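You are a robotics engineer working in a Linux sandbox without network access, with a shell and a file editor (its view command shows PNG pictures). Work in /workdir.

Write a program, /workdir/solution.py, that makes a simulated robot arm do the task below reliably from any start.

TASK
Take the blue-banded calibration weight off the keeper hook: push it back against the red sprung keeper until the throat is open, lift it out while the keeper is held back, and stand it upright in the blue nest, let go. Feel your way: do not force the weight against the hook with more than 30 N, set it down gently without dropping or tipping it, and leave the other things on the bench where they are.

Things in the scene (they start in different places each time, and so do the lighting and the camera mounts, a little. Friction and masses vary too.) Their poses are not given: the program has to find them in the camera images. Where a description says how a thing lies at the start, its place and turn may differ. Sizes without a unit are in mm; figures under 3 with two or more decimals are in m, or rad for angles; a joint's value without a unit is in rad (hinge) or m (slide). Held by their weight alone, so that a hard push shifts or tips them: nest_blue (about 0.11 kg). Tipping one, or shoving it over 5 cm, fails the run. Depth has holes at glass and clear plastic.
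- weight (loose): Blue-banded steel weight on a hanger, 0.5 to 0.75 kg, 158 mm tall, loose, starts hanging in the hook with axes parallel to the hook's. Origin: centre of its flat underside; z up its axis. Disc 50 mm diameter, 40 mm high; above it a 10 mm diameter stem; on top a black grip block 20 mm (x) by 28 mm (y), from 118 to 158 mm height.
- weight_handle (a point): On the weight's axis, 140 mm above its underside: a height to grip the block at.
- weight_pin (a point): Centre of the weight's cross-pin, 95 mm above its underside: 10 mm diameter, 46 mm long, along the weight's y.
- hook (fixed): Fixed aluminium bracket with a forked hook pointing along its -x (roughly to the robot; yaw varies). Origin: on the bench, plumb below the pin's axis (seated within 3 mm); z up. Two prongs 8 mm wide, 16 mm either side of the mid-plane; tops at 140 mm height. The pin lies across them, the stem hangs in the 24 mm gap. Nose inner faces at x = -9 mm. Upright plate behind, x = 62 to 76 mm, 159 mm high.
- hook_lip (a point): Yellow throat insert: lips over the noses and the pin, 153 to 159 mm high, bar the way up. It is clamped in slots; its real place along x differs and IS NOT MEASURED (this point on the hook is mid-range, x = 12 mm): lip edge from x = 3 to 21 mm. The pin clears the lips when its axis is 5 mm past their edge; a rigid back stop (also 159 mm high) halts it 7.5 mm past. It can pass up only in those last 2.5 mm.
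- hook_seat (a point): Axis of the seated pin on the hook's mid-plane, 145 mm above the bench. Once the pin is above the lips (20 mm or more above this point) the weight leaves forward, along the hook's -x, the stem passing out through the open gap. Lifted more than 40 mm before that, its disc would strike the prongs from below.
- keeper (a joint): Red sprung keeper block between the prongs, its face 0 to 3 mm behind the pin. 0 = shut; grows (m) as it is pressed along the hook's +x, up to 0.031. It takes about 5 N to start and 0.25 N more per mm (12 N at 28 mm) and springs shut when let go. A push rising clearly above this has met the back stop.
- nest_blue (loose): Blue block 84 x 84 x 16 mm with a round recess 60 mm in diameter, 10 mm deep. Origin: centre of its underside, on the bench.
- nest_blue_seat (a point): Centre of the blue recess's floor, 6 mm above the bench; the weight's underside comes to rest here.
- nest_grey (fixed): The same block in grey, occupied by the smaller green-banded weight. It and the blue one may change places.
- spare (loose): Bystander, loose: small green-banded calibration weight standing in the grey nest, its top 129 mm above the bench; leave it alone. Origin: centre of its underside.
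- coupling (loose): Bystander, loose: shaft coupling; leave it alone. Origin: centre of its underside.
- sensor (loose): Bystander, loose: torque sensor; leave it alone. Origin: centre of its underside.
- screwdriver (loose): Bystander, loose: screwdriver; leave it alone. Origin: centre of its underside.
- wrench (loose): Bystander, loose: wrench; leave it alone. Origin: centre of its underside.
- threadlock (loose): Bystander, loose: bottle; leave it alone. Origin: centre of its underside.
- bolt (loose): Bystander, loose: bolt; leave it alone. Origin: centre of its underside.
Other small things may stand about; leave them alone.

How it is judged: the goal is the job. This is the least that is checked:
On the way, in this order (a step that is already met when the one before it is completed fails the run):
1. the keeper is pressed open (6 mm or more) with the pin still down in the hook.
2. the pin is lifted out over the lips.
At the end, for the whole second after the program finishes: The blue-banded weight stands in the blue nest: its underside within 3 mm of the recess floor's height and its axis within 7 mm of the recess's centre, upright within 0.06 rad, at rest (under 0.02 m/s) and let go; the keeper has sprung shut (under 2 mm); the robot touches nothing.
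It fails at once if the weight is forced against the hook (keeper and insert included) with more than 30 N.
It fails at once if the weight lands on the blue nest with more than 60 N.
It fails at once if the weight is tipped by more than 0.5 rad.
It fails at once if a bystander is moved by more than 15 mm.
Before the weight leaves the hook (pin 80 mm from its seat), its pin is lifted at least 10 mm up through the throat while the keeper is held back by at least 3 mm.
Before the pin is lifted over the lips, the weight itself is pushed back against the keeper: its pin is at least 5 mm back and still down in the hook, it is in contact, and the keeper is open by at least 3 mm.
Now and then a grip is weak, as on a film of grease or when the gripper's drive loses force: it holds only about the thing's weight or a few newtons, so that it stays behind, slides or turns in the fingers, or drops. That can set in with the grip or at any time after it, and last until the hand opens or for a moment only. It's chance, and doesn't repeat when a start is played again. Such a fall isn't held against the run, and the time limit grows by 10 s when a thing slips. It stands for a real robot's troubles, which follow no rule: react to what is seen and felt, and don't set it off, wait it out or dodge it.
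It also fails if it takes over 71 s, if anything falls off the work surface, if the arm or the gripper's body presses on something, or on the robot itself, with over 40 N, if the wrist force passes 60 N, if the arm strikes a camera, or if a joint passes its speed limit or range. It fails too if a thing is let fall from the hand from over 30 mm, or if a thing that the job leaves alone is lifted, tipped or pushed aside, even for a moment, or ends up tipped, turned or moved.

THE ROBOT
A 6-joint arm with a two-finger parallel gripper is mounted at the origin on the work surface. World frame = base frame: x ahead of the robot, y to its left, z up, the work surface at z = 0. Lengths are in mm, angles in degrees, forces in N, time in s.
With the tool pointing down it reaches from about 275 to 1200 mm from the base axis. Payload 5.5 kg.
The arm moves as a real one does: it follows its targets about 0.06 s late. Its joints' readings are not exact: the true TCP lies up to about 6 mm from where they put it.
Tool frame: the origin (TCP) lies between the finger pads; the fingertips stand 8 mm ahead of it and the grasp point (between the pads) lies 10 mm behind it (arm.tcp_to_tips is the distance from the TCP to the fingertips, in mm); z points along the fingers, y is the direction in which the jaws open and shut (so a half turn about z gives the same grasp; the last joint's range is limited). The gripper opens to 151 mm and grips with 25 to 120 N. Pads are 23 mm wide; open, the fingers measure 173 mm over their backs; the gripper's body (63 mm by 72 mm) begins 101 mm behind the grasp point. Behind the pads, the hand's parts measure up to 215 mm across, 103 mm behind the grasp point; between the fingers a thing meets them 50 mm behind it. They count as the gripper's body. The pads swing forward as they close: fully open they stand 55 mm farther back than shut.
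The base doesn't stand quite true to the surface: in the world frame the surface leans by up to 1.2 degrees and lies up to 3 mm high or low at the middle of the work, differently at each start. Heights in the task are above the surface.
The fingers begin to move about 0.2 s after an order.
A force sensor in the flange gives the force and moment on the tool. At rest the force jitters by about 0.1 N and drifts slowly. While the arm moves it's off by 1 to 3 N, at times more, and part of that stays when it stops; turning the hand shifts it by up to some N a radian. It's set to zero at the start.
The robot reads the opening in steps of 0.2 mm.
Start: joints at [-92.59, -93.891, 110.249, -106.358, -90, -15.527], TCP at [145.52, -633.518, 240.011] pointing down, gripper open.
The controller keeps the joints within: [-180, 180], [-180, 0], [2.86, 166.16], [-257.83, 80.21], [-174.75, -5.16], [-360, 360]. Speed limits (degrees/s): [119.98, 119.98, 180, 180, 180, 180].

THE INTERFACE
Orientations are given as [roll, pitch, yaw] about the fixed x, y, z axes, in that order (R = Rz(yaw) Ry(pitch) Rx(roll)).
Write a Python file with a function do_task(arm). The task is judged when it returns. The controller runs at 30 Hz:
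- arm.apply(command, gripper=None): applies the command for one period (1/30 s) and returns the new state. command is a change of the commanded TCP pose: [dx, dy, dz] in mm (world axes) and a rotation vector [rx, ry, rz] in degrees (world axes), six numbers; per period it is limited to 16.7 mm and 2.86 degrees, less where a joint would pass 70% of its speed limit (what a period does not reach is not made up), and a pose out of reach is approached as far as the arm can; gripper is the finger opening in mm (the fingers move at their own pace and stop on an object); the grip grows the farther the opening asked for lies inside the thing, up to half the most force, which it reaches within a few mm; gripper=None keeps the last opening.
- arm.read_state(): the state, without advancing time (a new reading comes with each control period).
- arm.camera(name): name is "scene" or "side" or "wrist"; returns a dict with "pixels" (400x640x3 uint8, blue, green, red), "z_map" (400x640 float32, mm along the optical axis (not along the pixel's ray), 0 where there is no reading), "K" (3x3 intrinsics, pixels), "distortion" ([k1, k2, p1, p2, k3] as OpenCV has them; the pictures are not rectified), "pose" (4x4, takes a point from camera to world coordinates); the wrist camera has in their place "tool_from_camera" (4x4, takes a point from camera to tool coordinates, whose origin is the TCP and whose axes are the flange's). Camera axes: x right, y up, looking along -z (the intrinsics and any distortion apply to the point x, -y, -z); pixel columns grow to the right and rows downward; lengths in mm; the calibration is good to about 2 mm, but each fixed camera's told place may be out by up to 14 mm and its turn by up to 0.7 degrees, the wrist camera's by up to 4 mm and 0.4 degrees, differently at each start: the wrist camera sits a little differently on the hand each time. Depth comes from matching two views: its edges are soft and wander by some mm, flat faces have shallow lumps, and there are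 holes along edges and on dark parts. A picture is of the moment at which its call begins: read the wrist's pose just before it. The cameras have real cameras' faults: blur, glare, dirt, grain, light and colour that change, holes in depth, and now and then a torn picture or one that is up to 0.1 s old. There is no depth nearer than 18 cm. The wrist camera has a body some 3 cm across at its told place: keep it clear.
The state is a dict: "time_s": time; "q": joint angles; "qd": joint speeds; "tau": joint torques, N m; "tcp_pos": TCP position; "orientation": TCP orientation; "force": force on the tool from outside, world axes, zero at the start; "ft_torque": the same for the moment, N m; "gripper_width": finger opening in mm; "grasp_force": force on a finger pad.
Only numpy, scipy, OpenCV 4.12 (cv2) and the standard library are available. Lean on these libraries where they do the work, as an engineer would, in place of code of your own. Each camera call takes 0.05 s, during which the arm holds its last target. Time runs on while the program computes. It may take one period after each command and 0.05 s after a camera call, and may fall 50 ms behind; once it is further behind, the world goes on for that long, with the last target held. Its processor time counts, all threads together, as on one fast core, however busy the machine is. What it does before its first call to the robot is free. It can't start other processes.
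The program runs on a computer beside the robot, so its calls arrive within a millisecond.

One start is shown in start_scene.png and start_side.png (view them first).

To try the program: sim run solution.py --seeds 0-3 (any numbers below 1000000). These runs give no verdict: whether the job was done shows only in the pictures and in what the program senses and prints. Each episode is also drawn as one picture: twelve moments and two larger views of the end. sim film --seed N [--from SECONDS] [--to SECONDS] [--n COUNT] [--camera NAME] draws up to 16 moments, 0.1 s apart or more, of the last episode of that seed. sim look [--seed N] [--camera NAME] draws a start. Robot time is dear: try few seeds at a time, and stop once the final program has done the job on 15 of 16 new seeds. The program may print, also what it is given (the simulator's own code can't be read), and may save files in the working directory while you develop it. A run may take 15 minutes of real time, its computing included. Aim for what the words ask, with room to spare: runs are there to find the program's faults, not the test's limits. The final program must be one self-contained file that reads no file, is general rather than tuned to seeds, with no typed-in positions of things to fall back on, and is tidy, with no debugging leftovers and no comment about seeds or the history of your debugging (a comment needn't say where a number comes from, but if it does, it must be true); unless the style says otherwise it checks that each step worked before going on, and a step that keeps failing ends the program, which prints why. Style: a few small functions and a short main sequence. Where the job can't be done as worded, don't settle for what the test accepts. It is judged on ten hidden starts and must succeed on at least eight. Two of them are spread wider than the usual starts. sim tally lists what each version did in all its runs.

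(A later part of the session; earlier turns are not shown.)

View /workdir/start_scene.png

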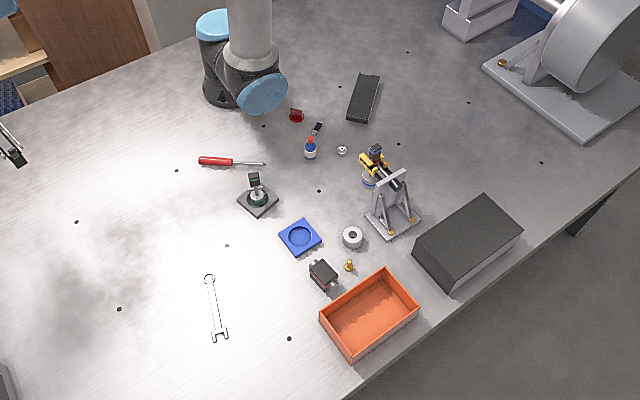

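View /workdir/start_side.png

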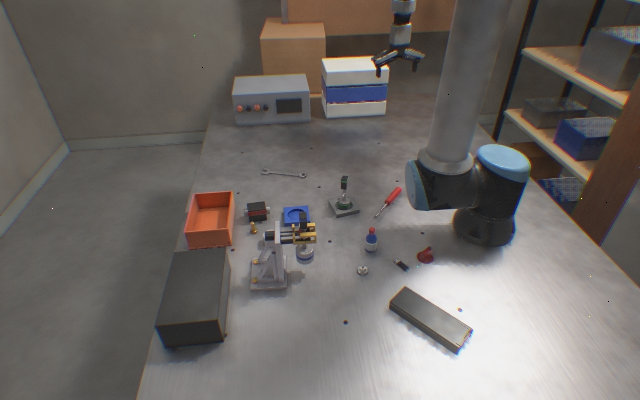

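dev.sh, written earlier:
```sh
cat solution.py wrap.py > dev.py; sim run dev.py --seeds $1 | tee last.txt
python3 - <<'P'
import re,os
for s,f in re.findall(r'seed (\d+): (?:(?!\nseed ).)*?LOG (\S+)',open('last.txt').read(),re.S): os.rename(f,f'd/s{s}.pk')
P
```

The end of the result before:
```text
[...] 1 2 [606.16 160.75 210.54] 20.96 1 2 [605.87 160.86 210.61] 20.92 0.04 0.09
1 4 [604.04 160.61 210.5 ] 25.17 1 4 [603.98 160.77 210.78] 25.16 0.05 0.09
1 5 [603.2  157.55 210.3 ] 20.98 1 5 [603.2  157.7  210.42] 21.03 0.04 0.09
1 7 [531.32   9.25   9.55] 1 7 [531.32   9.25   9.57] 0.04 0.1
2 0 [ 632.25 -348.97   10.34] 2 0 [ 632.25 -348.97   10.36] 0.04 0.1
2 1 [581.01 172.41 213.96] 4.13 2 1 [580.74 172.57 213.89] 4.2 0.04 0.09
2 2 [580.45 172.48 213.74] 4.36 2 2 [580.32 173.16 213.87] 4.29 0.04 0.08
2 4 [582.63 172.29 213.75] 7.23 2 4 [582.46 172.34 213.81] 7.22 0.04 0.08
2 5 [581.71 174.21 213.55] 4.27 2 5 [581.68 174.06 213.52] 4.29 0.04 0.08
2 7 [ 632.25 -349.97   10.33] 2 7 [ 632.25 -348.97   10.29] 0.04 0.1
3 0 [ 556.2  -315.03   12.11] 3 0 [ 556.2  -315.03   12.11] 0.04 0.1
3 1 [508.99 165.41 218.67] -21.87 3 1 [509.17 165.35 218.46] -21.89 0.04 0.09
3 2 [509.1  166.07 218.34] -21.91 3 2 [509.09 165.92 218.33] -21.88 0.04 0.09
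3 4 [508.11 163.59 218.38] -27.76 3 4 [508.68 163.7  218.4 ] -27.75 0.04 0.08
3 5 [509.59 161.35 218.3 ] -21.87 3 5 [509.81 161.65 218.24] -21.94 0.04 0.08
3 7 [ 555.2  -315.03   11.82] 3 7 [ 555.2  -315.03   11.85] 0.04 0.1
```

```bash
cd /workdir; bash dev.sh 0-3; python3 -c "import matplotlib; print(matplotlib.__version__)"
```

```text
seed 0: ran (36.23 s, 0.18 s of it while the program computed)
  peaks (forces smoothed over 0.04 s; joint_speed as a share of its limit): {'wrist_N': 17.87, 'joint_speed': 0.59}
  printed:
    [510.02 176.13 196.62] -27.56192149735712 [ 547.08 -313.27]
    [array([ 556.08, -314.27,   11.98]), array([ 555.08, -319.27,   11.63])] [array([509.83, 166.3 , 218.24]), array([510.46, 161.37, 218.16])] [np.float64(-21.837723210779593), np.float64(-21.95335881726839)] 10.7667
    grip 12.75 [-4.75 -9.11 -0.13]
    [-1.66 -0.33  4.76]
    [-0.69 -0.01 -6.3 ]
    stop 23.333333333328927 17.14214465537727 [-16.97   4.95   5.42]
    [-11.54   4.16   0.21]
    down 0.5333164388028192 [-0.79  0.82  5.41]
    [ -0.89   0.12 157.89]
    LOG d/L3339575931.pk
seed 1: ran (33.2 s, 0.12 s of it while the program computed)
  peaks (forces smoothed over 0.04 s; joint_speed as a share of its limit): {'wrist_N': 18.14, 'joint_speed': 0.52}
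  printed:
    [600.35 163.59 193.97] 19.474399065422343 [534.39   7.37]
    [array([531.39,   9.37,   9.52]), array([527.39,   5.37,   9.17])] [array([607.02, 160.82, 210.45]), array([603.48, 157.5 , 210.39])] [np.float64(20.84152390139954), np.float64(20.908145185756137)] 9.4333
    grip 11.4167 [-4.55  5.56  0.06]
    [-1.72 -0.57  4.72]
    [-0.51  0.15 -6.04]
    stop 24.66666666667361 17.145660370207885 [-16.29  -6.21   5.69]
    [-10.61  -5.2    0.05]
    down 0.799995213064694 [-1.72  0.87  6.59]
    [  1.27   1.33 158.2 ]
    LOG d/L3336064186.pk
seed 2: ran (35.33 s, 0.14 s of it while the program computed)
  peaks (forces smoothed over 0.04 s; joint_speed as a share of its limit): {'wrist_N': 15.16, 'joint_speed': 0.59}
  printed:
    [516.41 194.3  201.39] -13.24758842934219 [ 552.3  -323.09]
    [array([ 553.3 , -334.09,    2.57]), array([ 557.3 , -341.09,    2.3 ])] [array([518.89, 193.39, 212.25]), array([521.5 , 187.97, 211.97])] [np.float64(-18.49217769098088), np.float64(-18.36952950241615)] 10.925
    grip 12.9083 [-2.34  0.99  0.58]
    [0.28 0.63 0.64]
    [ 1.23  0.63 -1.94]
    stop 19.999999999994333 15.600822850568331 [-13.01   5.64   0.08]
    [-11.28   4.84  -1.01]
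    down 3.9999545417704 [-0.51  1.84  5.53]
    [ -3.26   0.19 159.03]
    LOG d/L3338934121.pk
seed 3: ran (37.99 s, 0.17 s of it while the program computed)
  peaks (forces smoothed over 0.04 s; joint_speed as a share of its limit): {'wrist_N': 21.18, 'joint_speed': 0.57}
  printed:
    [581.96 164.97 191.63] 7.16070036870993 [ 635.08 -350.2 ]
    [array([ 632.08, -349.2 ,   10.33]), array([ 632.08, -348.2 ,   10.07])] [array([580.77, 173.25, 213.62]), array([581.38, 174.51, 213.63])] [np.float64(4.31145306742569), np.float64(4.1136148996912985)] 11.0583
    grip 13.0417 [-2.22 -1.64 -0.48]
    [-1.24 -0.25  4.59]
    [ 0.18 -0.36 -5.76]
    stop 28.93333333332598 18.61860453479107 [-19.11  -2.65   7.9 ]
    [-12.79  -2.29   2.3 ]
    down 0.7999899175147132 [-0.84  0.49  5.21]
    [ -3.84   0.32 158.06]
    LOG d/L3337155901.pk
seed 0 drawn, picture: /workdir/pics/film_16_0.png
seed 1 drawn, picture: /workdir/pics/film_16_1.png
seed 2 drawn, picture: /workdir/pics/film_16_2.png
seed 3 drawn, picture: /workdir/pics/film_16_3.png
4 run
Traceback (most recent call last):
  File "<string>", line 1, in <module>
    import matplotlib; print(matplotlib.__version__)
    ^^^^^^^^^^^^^^^^^
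ModuleNotFoundError: No module named 'matplotlib'
```

View /workdir/pics/film_16_2.png

```bash
cd /workdir; cat > tr.py <<'E'
import sys,pickle,numpy as np,cv2
from scipy.spatial.transform import Rotation as Rot
np.set_printoptions(precision=2,suppress=True,linewidth=200,floatmode='fixed',sign=' ')
S,C=pickle.load(open(f'd/s{sys.argv[1]}.pk','rb'))
t0,t1,k=float(sys.argv[2]),float(sys.argv[3]),int(sys.argv[4])
S=[s for s in S if t0<=s[2]['time_s']<=t1]
s0=S[0][2];R=Rot.from_euler('xyz',s0['orientation'],degrees=True).as_matrix()[:,[1,0,2]]*[1,1,-1]
for c,g,s in S[::k]:
    print('%.2f'%s['time_s'],(s['tcp_pos']-s0['tcp_pos'])@R,'F',(s['force']-s0['force'])@R,'M',(s['ft_torque']-s0['ft_torque'])@R,'w %.1f g %.1f'%(s['gripper_width'],s['grasp_force']))
E
python3 tr.py 0 12.7 28 5; echo; python3 tr.py 2 12.9 33 5
cat > im.py <<'E'
import sys,pickle,numpy as np,cv2
rows=[]
for sd in sys.argv[1:]:
    S,C=pickle.load(open(f'd/s{sd}.pk','rb'));r=[]
    for n,s,c in C[6:11]:
        z=cv2.applyColorMap(np.clip(c['z_map']-170,0,255).astype(np.uint8),cv2.COLORMAP_TURBO)
        r.append(np.vstack([c['pixels'][60:290,170:470],z[60:290,170:470]]))
    rows.append(np.hstack(r))
cv2.imwrite('a.png',np.vstack(rows))
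E
python3 im.py 0 2 3
```

View /workdir/a.png

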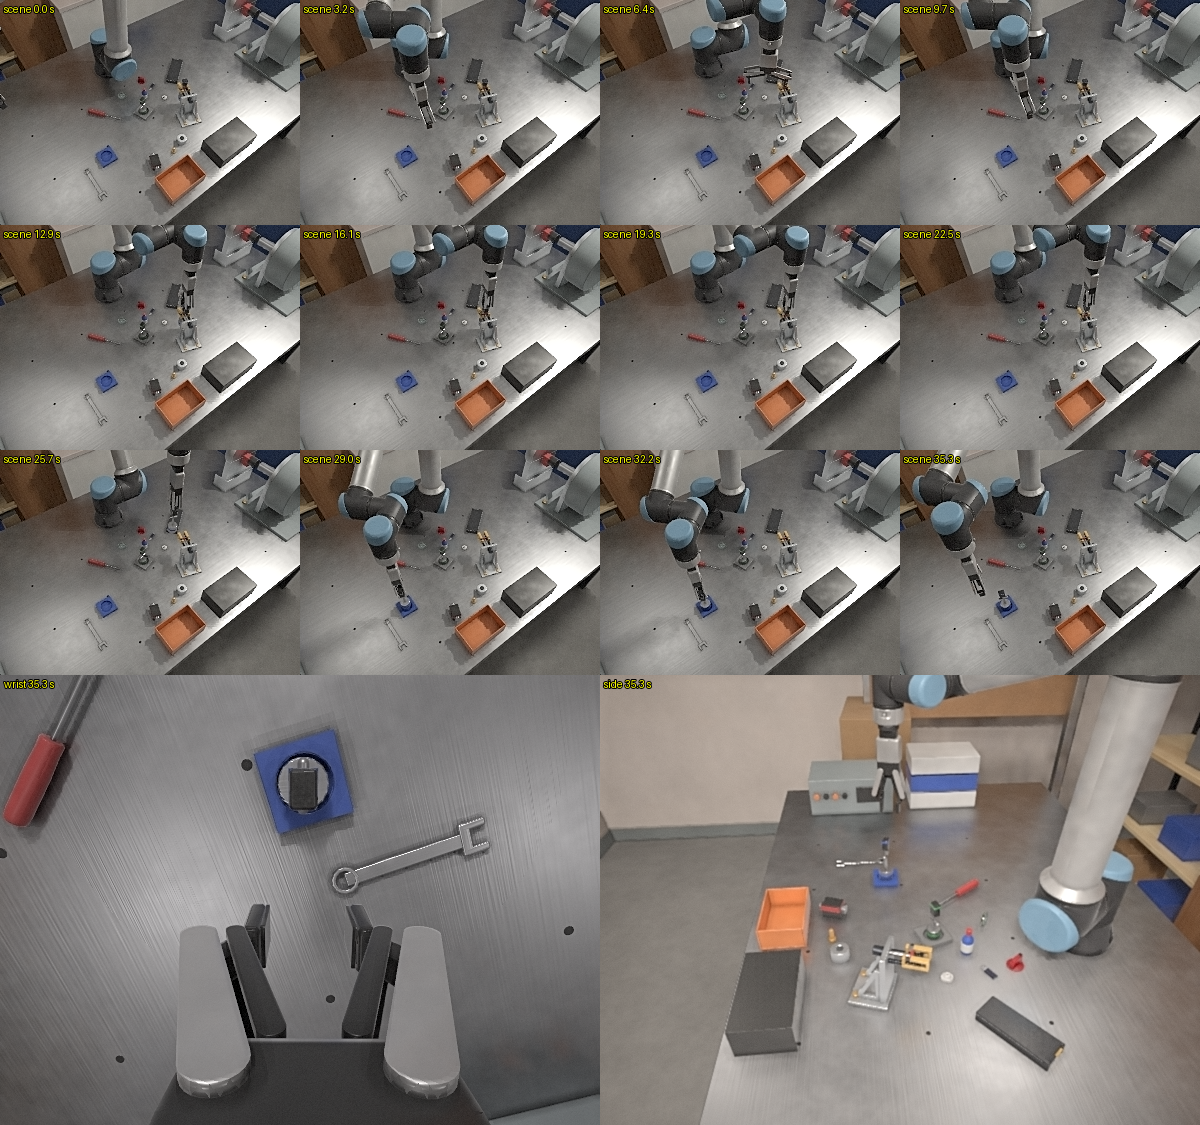

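```text
12.72 [ 0.00  0.00  0.00] F [ 0.00  0.00  0.00] M [ 0.00  0.00  0.00] w 44.0 g 0.0
12.88 [ 0.00  0.00  0.01] F [ 0.14  0.02  0.26] M [ 0.01 -0.00 -0.00] w 44.0 g 0.0
13.05 [ 0.00  0.00  0.01] F [ 0.18 -0.07  0.12] M [ 0.01 -0.00  0.00] w 29.6 g 0.0
13.22 [ 0.22  0.10  0.36] F [-1.25 -0.98  5.03] M [-0.18  0.52 -0.00] w 17.9 g 60.6
13.38 [ 0.22  0.10  0.36] F [-1.19 -0.90  4.90] M [-0.19  0.52 -0.01] w 17.9 g 60.6
13.55 [ 0.22  0.10  0.36] F [-1.27 -1.00  4.96] M [-0.18  0.52  0.00] w 17.9 g 60.6
13.72 [ 0.22  0.10  0.36] F [-1.35 -1.04  4.98] M [-0.18  0.52 -0.00] w 17.9 g 60.6
13.93 [ 0.13  0.06  0.47] F [-0.01 -0.30 -0.01] M [ 0.10 -0.14  0.02] w 17.9 g 59.8
14.10 [-0.42 -0.17  0.79] F [-0.80 -0.37 -5.77] M [-0.01  0.05  0.01] w 17.9 g 59.9
14.27 [-0.47 -0.18  0.94] F [-0.82 -0.60 -5.89] M [-0.00  0.02  0.01] w 17.9 g 59.9
14.43 [-0.48 -0.18  0.92] F [-0.46 -0.62 -6.26] M [ 0.00  0.01  0.00] w 17.9 g 59.9
14.60 [ 0.01 -0.19  0.92] F [-0.69 -0.47 -6.12] M [-0.01  0.00  0.02] w 17.9 g 59.9
14.77 [ 0.51 -0.19  0.84] F [-2.91 -0.27 -5.92] M [ 0.02  0.98  0.00] w 17.9 g 60.0
14.93 [ 0.85 -0.18  0.68] F [-5.80 -0.62 -4.13] M [-0.04  2.25 -0.00] w 17.9 g 60.3
15.10 [ 1.48 -0.18  0.68] F [-6.23 -0.57 -3.70] M [-0.06  2.29  0.00] w 17.9 g 60.3
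15.27 [ 2.14 -0.18  0.68] F [-6.44 -1.14 -3.46] M [-0.08  2.37  0.01] w 17.9 g 60.3
15.43 [ 2.79 -0.18  0.68] F [-6.58 -1.26 -3.80] M [-0.10  2.44  0.01] w 17.9 g 60.3
15.60 [ 3.45 -0.18  0.67] F [-6.52 -1.64 -3.53] M [-0.11  2.50  0.00] w 17.9 g 60.3
15.77 [ 4.10 -0.18  0.67] F [-6.40 -0.70 -3.58] M [-0.09  2.57 -0.00] w 17.9 g 60.3
15.93 [ 4.75 -0.18  0.67] F [-7.24 -0.16 -3.49] M [-0.09  2.66 -0.00] w 17.9 g 60.4
16.10 [ 5.41 -0.18  0.67] F [-7.35 -0.21 -3.15] M [-0.11  2.75  0.00] w 17.9 g 60.4
16.27 [ 6.06 -0.18  0.66] F [-7.65 -0.81 -2.69] M [-0.11  2.82 -0.00] w 17.9 g 60.4
16.43 [ 6.71 -0.18  0.66] F [-8.18 -1.16 -2.70] M [-0.13  2.91 -0.00] w 17.9 g 60.4
16.60 [ 7.37 -0.18  0.66] F [-7.96 -0.55 -2.68] M [-0.13  2.97 -0.01] w 17.9 g 60.4
16.77 [ 8.02 -0.18  0.65] F [-8.49 -0.72 -3.08] M [-0.15  3.05 -0.00] w 17.9 g 60.5
16.93 [ 8.67 -0.18  0.65] F [-7.89 -0.97 -2.75] M [-0.16  3.12 -0.00] w 17.9 g 60.5
17.10 [ 9.32 -0.18  0.65] F [-8.20 -0.65 -2.09] M [-0.17  3.19 -0.00] w 17.9 g 60.5
17.27 [ 9.98 -0.18  0.64] F [-8.51 -1.14 -2.42] M [-0.19  3.26 -0.00] w 17.9 g 60.5
17.43 [10.63 -0.18  0.64] F [-8.52 -1.70 -2.33] M [-0.21  3.33 -0.01] w 17.9 g 60.5
17.60 [11.29 -0.18  0.64] F [-9.08 -2.12 -3.07] M [-0.24  3.40  0.01] w 17.9 g 60.5
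17.77 [11.94 -0.18  0.64] F [-9.95 -1.71 -2.58] M [-0.23  3.52  0.00] w 17.9 g 60.6
17.93 [12.59 -0.18  0.63] F [-9.63 -1.12 -1.96] M [-0.23  3.59 -0.00] w 17.9 g 60.6
18.10 [13.25 -0.18  0.63] F [-9.43 -1.17 -1.42] M [-0.24  3.65 -0.01] w 17.9 g 60.6
18.27 [13.90 -0.17  0.63] F [-9.80 -1.23 -1.77] M [-0.26  3.73 -0.01] w 17.9 g 60.6
18.43 [14.56 -0.18  0.63] F [-9.76 -1.85 -1.03] M [-0.28  3.79  0.00] w 17.9 g 60.6
18.60 [15.21 -0.18  0.62] F [-9.94 -1.59 -0.65] M [-0.28  3.89  0.00] w 17.9 g 60.7
18.77 [15.86 -0.17  0.62] F [-10.47  -1.40  -1.04] M [-0.28  3.96 -0.02] w 17.9 g 60.7
18.93 [16.51 -0.17  0.62] F [-9.87 -1.52 -1.00] M [-0.30  4.02  0.00] w 17.9 g 60.7
19.10 [17.17 -0.17  0.62] F [-9.84 -1.46 -0.62] M [-0.30  4.09 -0.00] w 17.9 g 60.7
19.27 [17.82 -0.17  0.61] F [-10.56  -1.15  -0.69] M [-0.31  4.17 -0.01] w 17.9 g 60.7
19.43 [18.47 -0.17  0.61] F [-11.03  -1.26  -0.67] M [-0.31  4.27 -0.01] w 17.9 g 60.7
19.60 [19.12 -0.17  0.60] F [-10.75  -0.62  -0.24] M [-0.30  4.35 -0.01] w 17.9 g 60.8
19.77 [19.78 -0.17  0.61] F [-11.11  -0.84   0.32] M [-0.32  4.43 -0.01] w 17.9 g 60.8
19.93 [20.44 -0.17  0.60] F [-11.55  -0.94   0.22] M [-0.33  4.50 -0.01] w 17.9 g 60.8
20.10 [21.09 -0.17  0.60] F [-11.78  -0.88   0.67] M [-0.34  4.58 -0.01] w 17.9 g 60.8
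20.27 [21.48 -0.15  0.57] F [-17.07  -1.47   5.10] M [-0.59  6.87 -0.00] w 17.9 g 61.2
20.43 [21.54 -0.15  0.56] F [-17.50  -1.83   5.76] M [-0.66  7.17 -0.00] w 17.9 g 61.3
20.60 [21.54 -0.15  0.57] F [-17.40  -1.81   5.71] M [-0.64  7.14 -0.00] w 17.9 g 61.2
20.77 [21.34 -0.11  0.57] F [-14.55  -0.90   2.77] M [-0.32  5.82 -0.00] w 17.9 g 61.2
20.93 [21.17 -0.13  0.57] F [-11.86  -0.62  -0.07] M [-0.11  4.67 -0.01] w 17.9 g 61.0
21.10 [21.18 -0.13  0.57] F [-12.26  -0.52   0.55] M [-0.12  4.75 -0.01] w 17.9 g 61.0
21.27 [21.02 -0.19  0.74] F [-10.20   0.32  -7.35] M [ 0.23  3.99 -0.01] w 17.9 g 60.1
21.43 [20.70 -0.34  2.69] F [-10.61   0.27  -8.70] M [ 0.03  4.17 -0.02] w 17.9 g 60.1
21.60 [20.71 -0.34  5.19] F [-9.97 -0.27 -9.07] M [ 0.00  4.17 -0.02] w 17.9 g 60.1
21.77 [20.71 -0.33  7.69] F [-10.15   0.54  -8.68] M [ 0.03  4.18 -0.03] w 17.9 g 60.1
21.93 [20.71 -0.32 10.19] F [-10.32  -0.41  -7.83] M [ 0.01  4.19 -0.02] w 17.9 g 60.1
22.10 [20.73 -0.32 12.70] F [-10.56  -0.72  -7.82] M [-0.01  4.21 -0.02] w 17.9 g 60.2
22.27 [20.74 -0.31 15.22] F [-10.80  -0.31  -8.63] M [ 0.00  4.25 -0.00] w 17.9 g 60.1
22.43 [20.74 -0.31 17.70] F [-10.23   0.26  -8.37] M [ 0.01  4.25 -0.01] w 17.9 g 60.1
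22.60 [20.74 -0.31 20.20] F [-10.49  -0.66  -8.53] M [-0.01  4.26 -0.01] w 17.9 g 60.1
22.77 [20.74 -0.31 22.70] F [-10.16  -0.38  -8.43] M [ 0.00  4.28 -0.02] w 17.9 g 60.1
22.93 [20.75 -0.31 25.20] F [-10.65  -0.01  -8.59] M [ 0.00  4.30 -0.01] w 17.9 g 60.1
23.15 [20.85 -0.27 27.98] F [-9.63 -0.97 -8.34] M [-0.04  4.23 -0.01] w 17.9 g 60.1
23.32 [18.73 -0.26 27.99] F [-8.63  0.08 -7.95] M [ 0.18  3.88 -0.01] w 17.9 g 60.4
23.48 [12.05 -0.27 28.08] F [-6.90  0.21 -7.41] M [ 0.10  3.11 -0.01] w 17.9 g 60.6
23.65 [ 1.48 -0.26 28.32] F [-4.81 -1.44 -6.79] M [-0.01  1.95  0.00] w 17.9 g 60.9
23.82 [-11.62  -0.18  28.91] F [ 0.81 -0.42 -6.55] M [-0.03 -0.08  0.01] w 17.9 g 61.3
23.98 [-27.02  -0.19  28.91] F [ 0.58 -0.56 -6.29] M [ 0.01 -0.04 -0.00] w 17.9 g 61.3
24.15 [-42.38  -0.19  28.91] F [-0.19 -0.08 -5.78] M [ 0.01  0.02  0.01] w 17.9 g 61.3
24.32 [-56.14  -0.19  28.92] F [-0.67 -1.17 -5.61] M [-0.03  0.08  0.01] w 17.9 g 61.3
24.48 [-66.89  -0.19  28.92] F [-1.27 -0.57 -6.57] M [-0.00  0.11  0.00] w 17.9 g 61.3
24.65 [-73.54  -0.19  28.92] F [-1.30 -0.59 -5.71] M [-0.00  0.12  0.01] w 17.9 g 61.3
24.82 [-75.49  -0.19  28.93] F [-1.23 -0.42 -6.22] M [-0.00  0.05  0.02] w 17.9 g 61.3
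24.98 [-75.44  -0.20  28.92] F [-0.98 -0.38 -6.12] M [-0.01  0.02  0.01] w 17.9 g 61.3
25.20 [-75.69  -0.34  30.56] F [-1.07 -0.71 -9.31] M [-0.01 -0.01  0.01] w 17.9 g 61.3
25.37 [-75.79  -0.37  53.18] F [-0.20 -1.13 -7.27] M [-0.01 -0.05  0.01] w 17.9 g 61.2
25.53 [-75.39  -0.17  91.38] F [ 0.00 -1.58 -6.27] M [-0.02  0.00  0.01] w 17.9 g 61.2
25.70 [-75.04  -0.01 122.29] F [-0.95 -1.33 -3.23] M [-0.02  0.05  0.01] w 17.9 g 61.3
25.87 [-74.74  -0.56 129.43] F [-1.38  0.29 -6.46] M [ 0.20  0.16  0.01] w 17.9 g 61.4
26.03 [-70.26  -7.56 128.99] F [-1.17  0.75 -5.61] M [ 0.22  0.16  0.01] w 17.9 g 61.3
26.20 [-59.83 -22.63 129.16] F [-1.52 -0.56 -7.37] M [ 0.15  0.14  0.01] w 17.9 g 61.3
26.37 [-44.16 -45.26 129.43] F [-1.02 -0.59 -5.84] M [ 0.15  0.14  0.01] w 17.9 g 61.3
26.53 [-23.87 -74.55 129.77] F [-1.26  0.88 -6.85] M [ 0.13  0.13  0.00] w 17.9 g 61.3
26.70 [   0.22 -109.36  130.14] F [-1.79  0.59 -6.39] M [ 0.10  0.11  0.01] w 17.9 g 61.3
26.87 [  27.16 -148.28  130.61] F [-2.54  0.18 -6.28] M [ 0.07  0.07  0.01] w 17.9 g 61.3
27.03 [  55.90 -189.83  131.08] F [-0.76 -0.64 -5.98] M [ 0.03  0.02  0.01] w 17.9 g 61.3
27.20 [  85.31 -232.35  131.55] F [-1.50 -0.76 -5.97] M [-0.02  0.01 -0.00] w 17.9 g 61.3
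27.37 [ 114.23 -274.16  132.01] F [-0.82 -0.68 -6.45] M [-0.08 -0.02  0.01] w 17.9 g 61.3
27.53 [ 141.51 -313.62  132.43] F [-0.18 -0.34 -5.58] M [-0.10 -0.04  0.01] w 17.9 g 61.3
27.70 [ 166.08 -349.16  132.80] F [-0.35 -0.48 -6.29] M [-0.12 -0.08  0.00] w 17.9 g 61.3
27.87 [ 186.98 -379.40  133.11] F [-0.07 -1.19 -6.38] M [-0.15 -0.11  0.00] w 17.9 g 61.3

12.91 [ 0.00  0.00  0.00] F [ 0.00  0.00  0.00] M [ 0.00  0.00  0.00] w 44.0 g 0.0
13.07 [ 0.00  0.00  0.01] F [ 0.05 -0.25  0.21] M [ 0.00 -0.00 -0.01] w 44.0 g 0.0
13.24 [-0.00  0.00  0.01] F [-0.33 -0.23 -0.27] M [-0.01 -0.00  0.00] w 24.3 g 0.0
13.41 [ 0.22  0.09  0.33] F [-0.72 -0.16  4.14] M [-0.15  0.42  0.00] w 18.3 g 60.4
13.57 [ 0.05  0.04  0.11] F [ 0.08  0.50  0.27] M [ 0.09  0.01  0.00] w 19.5 g 18.0
13.74 [ 0.06  0.05  0.10] F [ 0.06  0.62  0.59] M [ 0.07  0.07  0.01] w 19.5 g 15.4
13.91 [ 0.06  0.05  0.09] F [ 0.07  0.57  0.58] M [ 0.07  0.07  0.00] w 19.5 g 15.4
14.12 [-0.05 -0.01  0.37] F [ 0.90  0.67 -2.14] M [ 0.05 -0.23  0.02] w 19.5 g 15.1
14.29 [-0.03 -0.03  1.34] F [ 0.79  0.63 -2.30] M [-0.02 -0.15  0.01] w 19.5 g 15.1
14.46 [-0.03 -0.03  1.43] F [ 0.83  1.03 -1.79] M [-0.02 -0.18  0.01] w 19.5 g 15.1
14.62 [-0.02 -0.03  1.43] F [ 0.58  0.83 -1.72] M [-0.02 -0.09  0.01] w 19.5 g 15.2
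14.79 [ 0.47 -0.03  1.42] F [-1.14  0.33 -0.72] M [-0.06  0.56  0.02] w 19.5 g 15.4
14.96 [ 1.13 -0.01  1.42] F [-1.59  0.58 -0.52] M [-0.03  0.73  0.01] w 19.5 g 15.4
15.12 [ 1.52 -0.01  1.29] F [-5.28  0.78  0.75] M [-0.03  2.03 -0.00] w 19.5 g 14.8
15.29 [ 1.90 -0.02  1.11] F [-6.69  0.72  0.83] M [ 0.01  2.66  0.01] w 19.5 g 14.6
15.46 [ 2.55 -0.02  1.10] F [-6.65  1.06  1.30] M [-0.00  2.72  0.01] w 19.5 g 14.6
15.62 [ 3.19 -0.02  1.09] F [-7.13  1.06  1.49] M [-0.00  2.78  0.00] w 19.5 g 14.5
15.79 [ 3.84 -0.03  1.07] F [-7.51  0.85  1.29] M [ 0.00  2.83  0.00] w 19.5 g 14.7
15.96 [ 4.49 -0.02  1.06] F [-7.55  1.32  1.65] M [-0.01  2.90  0.01] w 19.5 g 15.2
16.12 [ 5.14 -0.03  1.05] F [-7.81  1.02  1.52] M [-0.01  2.96  0.00] w 19.5 g 15.2
16.29 [ 5.78 -0.03  1.04] F [-7.20  0.72  1.28] M [-0.01  3.04  0.00] w 19.5 g 15.2
16.46 [ 6.43 -0.03  1.03] F [-7.55  1.02  0.90] M [-0.01  3.10  0.01] w 19.5 g 15.2
16.62 [ 7.07 -0.03  1.01] F [-7.95  0.99  0.92] M [ 0.00  3.17  0.00] w 19.5 g 15.2
16.79 [ 7.72 -0.03  1.00] F [-7.67  0.23  0.73] M [-0.01  3.23 -0.01] w 19.5 g 15.2
16.96 [ 8.37 -0.03  0.99] F [-8.05  0.24  1.04] M [-0.01  3.29 -0.01] w 19.5 g 15.2
17.12 [ 9.02 -0.03  0.98] F [-8.19  0.27  0.29] M [-0.00  3.36 -0.01] w 19.5 g 15.2
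17.29 [ 9.66 -0.04  0.96] F [-8.39  0.40  0.35] M [-0.00  3.42 -0.00] w 19.5 g 15.2
17.46 [10.31 -0.04  0.95] F [-8.53  0.53  0.07] M [-0.01  3.49 -0.00] w 19.5 g 15.2
17.62 [10.96 -0.04  0.94] F [-8.33  0.25  0.48] M [-0.00  3.56 -0.01] w 19.5 g 15.2
17.79 [11.60 -0.04  0.93] F [-9.05  0.25  0.74] M [-0.01  3.61 -0.01] w 19.5 g 15.2
17.96 [12.25 -0.04  0.91] F [-9.10  0.26  0.67] M [-0.00  3.67 -0.00] w 19.5 g 15.2
18.12 [12.90 -0.04  0.90] F [-9.17  0.61  1.13] M [-0.01  3.73 -0.00] w 19.5 g 15.2
18.29 [13.54 -0.04  0.89] F [-9.11  0.97  1.65] M [-0.01  3.78  0.01] w 19.5 g 15.2
18.46 [14.19 -0.04  0.88] F [-9.59  0.98  1.68] M [-0.01  3.83 -0.00] w 19.5 g 15.2
18.62 [14.84 -0.05  0.87] F [-9.79  0.88  1.22] M [-0.01  3.91 -0.01] w 19.5 g 15.3
18.79 [15.49 -0.05  0.85] F [-9.86  1.08  1.39] M [-0.01  3.98  0.00] w 19.5 g 15.3
18.96 [16.13 -0.05  0.84] F [-10.21   1.43   1.21] M [-0.01  4.03  0.01] w 19.5 g 15.3
19.12 [16.78 -0.05  0.83] F [-10.46   0.96   1.00] M [-0.01  4.10  0.00] w 19.5 g 15.4
19.29 [17.40 -0.05  0.80] F [-11.12   1.07   1.14] M [-0.01  4.45  0.00] w 19.5 g 15.7
19.46 [17.78 -0.06  0.63] F [-12.93   1.32   1.04] M [ 0.02  5.42  0.01] w 19.5 g 17.3
19.62 [18.16 -0.07  0.47] F [-15.72   0.91   1.40] M [ 0.03  6.27 -0.00] w 19.5 g 19.3
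19.79 [18.25 -0.08  0.43] F [-14.16   1.33   0.21] M [ 0.11  5.68 -0.01] w 19.8 g 15.5
19.96 [18.24 -0.08  0.43] F [-13.87   1.43  -0.03] M [ 0.13  5.59 -0.00] w 19.8 g 15.4
20.12 [17.94 -0.07  0.45] F [-12.15   1.18  -1.58] M [ 0.20  4.85 -0.00] w 19.8 g 13.8
20.29 [17.79 -0.10  0.51] F [-11.53   0.87  -1.82] M [ 0.13  4.51  0.00] w 19.8 g 12.8
20.46 [17.77 -0.09  0.52] F [-12.35   0.97  -0.88] M [ 0.08  4.89 -0.00] w 19.7 g 15.2
20.62 [17.63 -0.16  1.17] F [-12.00   0.65  -2.42] M [ 0.01  4.78 -0.00] w 19.7 g 15.4
20.79 [17.56 -0.27  3.43] F [-8.93  0.97 -9.56] M [ 0.06  3.66 -0.00] w 18.1 g 61.1
20.96 [17.50 -0.33  5.78] F [-8.48  0.58 -9.22] M [-0.02  3.65  0.00] w 18.1 g 61.0
21.12 [17.50 -0.32  8.27] F [-8.68  1.07 -9.39] M [-0.01  3.67  0.00] w 18.1 g 61.0
21.29 [17.50 -0.31 10.77] F [-8.74  0.91 -9.63] M [ 0.01  3.68 -0.00] w 18.1 g 60.9
21.46 [17.50 -0.31 13.26] F [-8.44  0.52 -9.48] M [ 0.01  3.68 -0.01] w 18.1 g 60.9
21.62 [17.55 -0.29 15.82] F [-8.25  0.38 -8.52] M [-0.01  3.69  0.00] w 18.1 g 61.0
21.79 [17.52 -0.30 18.28] F [-8.33  0.29 -9.14] M [-0.01  3.71 -0.01] w 18.1 g 60.8
21.96 [17.53 -0.31 20.78] F [-7.62 -0.42 -9.15] M [-0.01  3.73 -0.01] w 18.1 g 60.7
22.12 [17.53 -0.30 23.28] F [-7.87  0.75 -8.75] M [-0.02  3.74  0.00] w 18.1 g 60.7
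22.29 [17.53 -0.30 25.78] F [-8.41  0.88 -8.74] M [-0.01  3.74  0.00] w 18.1 g 60.6
22.51 [17.52 -0.24 28.07] F [-8.10 -0.44 -8.78] M [ 0.05  3.69 -0.01] w 18.1 g 60.6
22.68 [14.52 -0.24 28.08] F [-6.50  0.29 -8.94] M [ 0.23  3.22 -0.01] w 18.1 g 60.9
22.84 [ 6.96 -0.27 28.21] F [-4.56  0.92 -8.51] M [ 0.05  2.36  0.01] w 18.1 g 61.3
23.01 [-3.78 -0.19 28.84] F [ 0.64  0.78 -6.80] M [ 0.03 -0.18  0.01] w 18.1 g 62.2
23.18 [-17.99  -0.19  28.88] F [ 0.67  0.85 -7.40] M [-0.01 -0.03  0.01] w 18.1 g 62.2
23.34 [-33.33  -0.19  28.88] F [ 0.59  0.84 -7.15] M [-0.02  0.01  0.01] w 18.1 g 62.2
23.51 [-48.14  -0.20  28.88] F [ 0.06  0.10 -6.38] M [-0.01  0.04  0.00] w 18.1 g 62.2
23.68 [-60.84  -0.20  28.89] F [ 0.28  0.82 -6.50] M [-0.01  0.07  0.01] w 18.1 g 62.2
23.84 [-70.10  -0.20  28.89] F [ 0.65 -0.24 -6.10] M [-0.01  0.10 -0.00] w 18.1 g 62.1
24.01 [-74.88  -0.18  28.91] F [ 0.31  1.11 -7.41] M [-0.01  0.12  0.03] w 18.1 g 62.1
24.18 [-75.50  -0.20  28.90] F [ 1.06  1.01 -6.65] M [-0.01 -0.01  0.01] w 18.1 g 62.1
24.34 [-75.47  -0.20  28.89] F [ 0.90  0.87 -6.57] M [-0.01 -0.02  0.01] w 18.1 g 62.1
24.56 [-75.92  -0.45  36.41] F [ 1.36 -0.34 -9.38] M [-0.01 -0.02  0.00] w 18.1 g 62.0
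24.73 [-75.68  -0.30  67.79] F [ 0.23 -0.11 -8.72] M [ 0.01 -0.02  0.01] w 18.1 g 62.0
24.89 [-75.26  -0.11 105.84] F [ 1.20  0.97 -6.53] M [-0.00  0.03  0.00] w 18.1 g 62.1
25.06 [-74.97   0.02 128.09] F [-0.26  0.69 -5.33] M [-0.01  0.05  0.01] w 18.1 g 62.2
25.23 [-74.09  -2.37 129.05] F [-0.46  1.82 -7.96] M [ 0.18  0.16  0.01] w 18.1 g 62.1
25.39 [-68.48 -12.50 129.03] F [-0.71  1.57 -7.06] M [ 0.19  0.10  0.01] w 18.1 g 62.1
25.56 [-58.32 -30.53 129.29] F [-0.18  1.67 -6.56] M [ 0.16  0.09  0.02] w 18.1 g 62.1
25.73 [-44.07 -55.87 129.64] F [-1.56  1.69 -6.94] M [ 0.14  0.09  0.02] w 18.1 g 62.1
25.89 [-26.19 -87.63 130.09] F [ 0.71  1.47 -7.47] M [ 0.11  0.07  0.01] w 18.1 g 62.1
26.06 [  -5.30 -124.75  130.61] F [-1.28  2.00 -7.57] M [ 0.08  0.06  0.03] w 18.1 g 62.1
26.23 [  17.90 -165.97  131.17] F [-1.28  0.96 -7.59] M [ 0.05  0.04  0.01] w 18.1 g 62.1
26.39 [  42.59 -209.88  131.77] F [-0.96  0.98 -7.28] M [ 0.00  0.00  0.01] w 18.1 g 62.1
26.56 [  67.95 -254.98  132.38] F [ 0.23  0.75 -7.09] M [-0.03 -0.00  0.02] w 18.1 g 62.1
26.73 [  93.12 -299.74  132.98] F [-0.85  0.66 -7.53] M [-0.07 -0.03  0.02] w 18.1 g 62.1
26.89 [ 117.24 -342.64  133.54] F [ 0.61  0.66 -7.21] M [-0.11 -0.06  0.02] w 18.1 g 62.1
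27.06 [ 139.48 -382.21  134.05] F [-0.08  1.17 -7.01] M [-0.14 -0.07  0.02] w 18.1 g 62.1
27.23 [ 159.09 -417.11  134.50] F [ 1.26 -0.11 -8.08] M [-0.17 -0.10  0.01] w 18.1 g 62.1
27.39 [ 175.40 -446.14  134.87] F [ 0.61  0.04 -6.98] M [-0.19 -0.11  0.01] w 18.1 g 62.1
27.56 [ 187.86 -468.31  135.15] F [ 0.46 -0.67 -7.61] M [-0.21 -0.12  0.02] w 18.1 g 62.1
27.73 [ 196.04 -482.86  135.38] F [ 0.33  0.65 -6.49] M [-0.23 -0.14  0.02] w 18.1 g 62.1
27.89 [ 199.67 -489.32  135.41] F [ 0.36 -0.46 -6.45] M [-0.23 -0.14  0.01] w 18.1 g 62.1
28.06 [ 200.09 -489.83  130.98] F [ 0.19  0.36 -5.54] M [-0.01 -0.00  0.02] w 18.1 g 62.1
28.23 [ 199.94 -490.15  110.19] F [ 0.63  0.04 -5.00] M [-0.00  0.00 -0.00] w 18.1 g 62.1
28.39 [ 199.64 -490.67   77.04] F [ 0.37  0.37 -5.50] M [-0.01  0.01  0.00] w 18.1 g 62.1
28.56 [ 199.25 -491.25   38.99] F [ 1.12  0.66 -6.42] M [-0.01 -0.01  0.00] w 18.1 g 62.1
28.73 [ 198.86 -491.76    4.61] F [ 0.84  1.15 -7.51] M [-0.02 -0.03  0.01] w 18.1 g 62.1
28.89 [ 198.63 -492.13  -18.54] F [-0.09  0.82 -8.98] M [-0.04 -0.08  0.01] w 18.1 g 62.1
29.06 [ 198.51 -492.21  -25.70] F [ 0.02  0.26 -7.42] M [ 0.00  0.01  0.00] w 18.1 g 62.1
29.23 [ 198.83 -492.37  -25.26] F [ 0.41 -0.53 -6.60] M [-0.01 -0.01 -0.01] w 18.1 g 62.1
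29.44 [ 198.88 -492.39  -25.60] F [ 0.13 -0.36 -5.71] M [-0.02 -0.03 -0.01] w 18.1 g 62.1
29.61 [ 198.83 -492.37  -26.99] F [ 0.02  0.10 -6.42] M [-0.01 -0.02  0.01] w 18.1 g 62.1
29.77 [ 198.83 -492.38  -28.33] F [-0.27 -0.03 -6.67] M [-0.01 -0.01 -0.01] w 18.1 g 62.1
29.94 [ 198.83 -492.38  -29.66] F [-0.15 -0.35 -6.72] M [-0.02 -0.02  0.00] w 18.1 g 62.1
30.11 [ 198.83 -492.39  -30.99] F [ 0.22  0.09 -6.73] M [-0.02 -0.02  0.00] w 18.1 g 62.1
30.27 [ 198.83 -492.40  -32.33] F [ 0.02  0.28 -6.38] M [-0.02 -0.01  0.01] w 18.1 g 62.1
30.44 [ 198.83 -492.41  -33.66] F [ 0.12  0.31 -6.32] M [-0.02 -0.03  0.01] w 18.1 g 62.1
30.61 [ 198.83 -492.42  -34.99] F [-0.04  0.35 -6.68] M [-0.02 -0.02  0.01] w 18.1 g 62.1
30.77 [ 198.82 -492.42  -36.32] F [ 0.08  0.44 -6.56] M [-0.02 -0.03  0.01] w 18.1 g 62.1
30.94 [ 198.82 -492.43  -37.65] F [ 0.50 -0.03 -6.42] M [-0.02 -0.01  0.00] w 18.1 g 62.1
31.11 [ 198.82 -492.44  -38.99] F [ 0.58  0.10 -6.55] M [-0.02 -0.01  0.01] w 18.1 g 62.1
31.27 [ 198.82 -492.44  -40.32] F [ 0.48  0.44 -6.77] M [-0.02 -0.01  0.00] w 18.1 g 62.1
31.44 [ 199.12 -492.62  -40.77] F [-0.79  1.47 -0.55] M [ 0.22  0.56  0.02] w 18.1 g 63.2
31.61 [ 199.12 -492.61  -40.77] F [-0.75  1.36 -1.19] M [ 0.20  0.50  0.01] w 18.1 g 63.1
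31.77 [ 199.11 -492.61  -40.76] F [-0.65  1.47 -1.23] M [ 0.20  0.51  0.03] w 18.1 g 63.1
31.94 [ 199.25 -492.68  -40.68] F [-0.05  0.65  0.03] M [-0.02 -0.01  0.01] w 32.3 g 0.0
32.11 [ 199.33 -492.72  -40.58] F [ 0.00  0.57 -0.43] M [-0.01  0.00  0.01] w 44.0 g 0.0
32.27 [ 199.33 -492.72  -40.58] F [-0.15  0.69 -0.65] M [-0.01  0.01  0.01] w 44.0 g 0.0
32.44 [ 199.33 -492.72  -40.58] F [-0.15  0.78 -0.55] M [-0.01  0.01  0.01] w 44.0 g 0.0
32.61 [ 199.33 -492.72  -40.58] F [-0.25  0.67 -0.44] M [-0.01  0.01  0.01] w 44.0 g 0.0
32.77 [ 199.06 -492.60  -38.05] F [ 0.29  0.26 -1.87] M [-0.01  0.01  0.01] w 44.0 g 0.0
32.94 [ 199.09 -492.51  -20.47] F [ 0.46 -0.04 -1.84] M [-0.01  0.01  0.00] w 44.0 g 0.0
```

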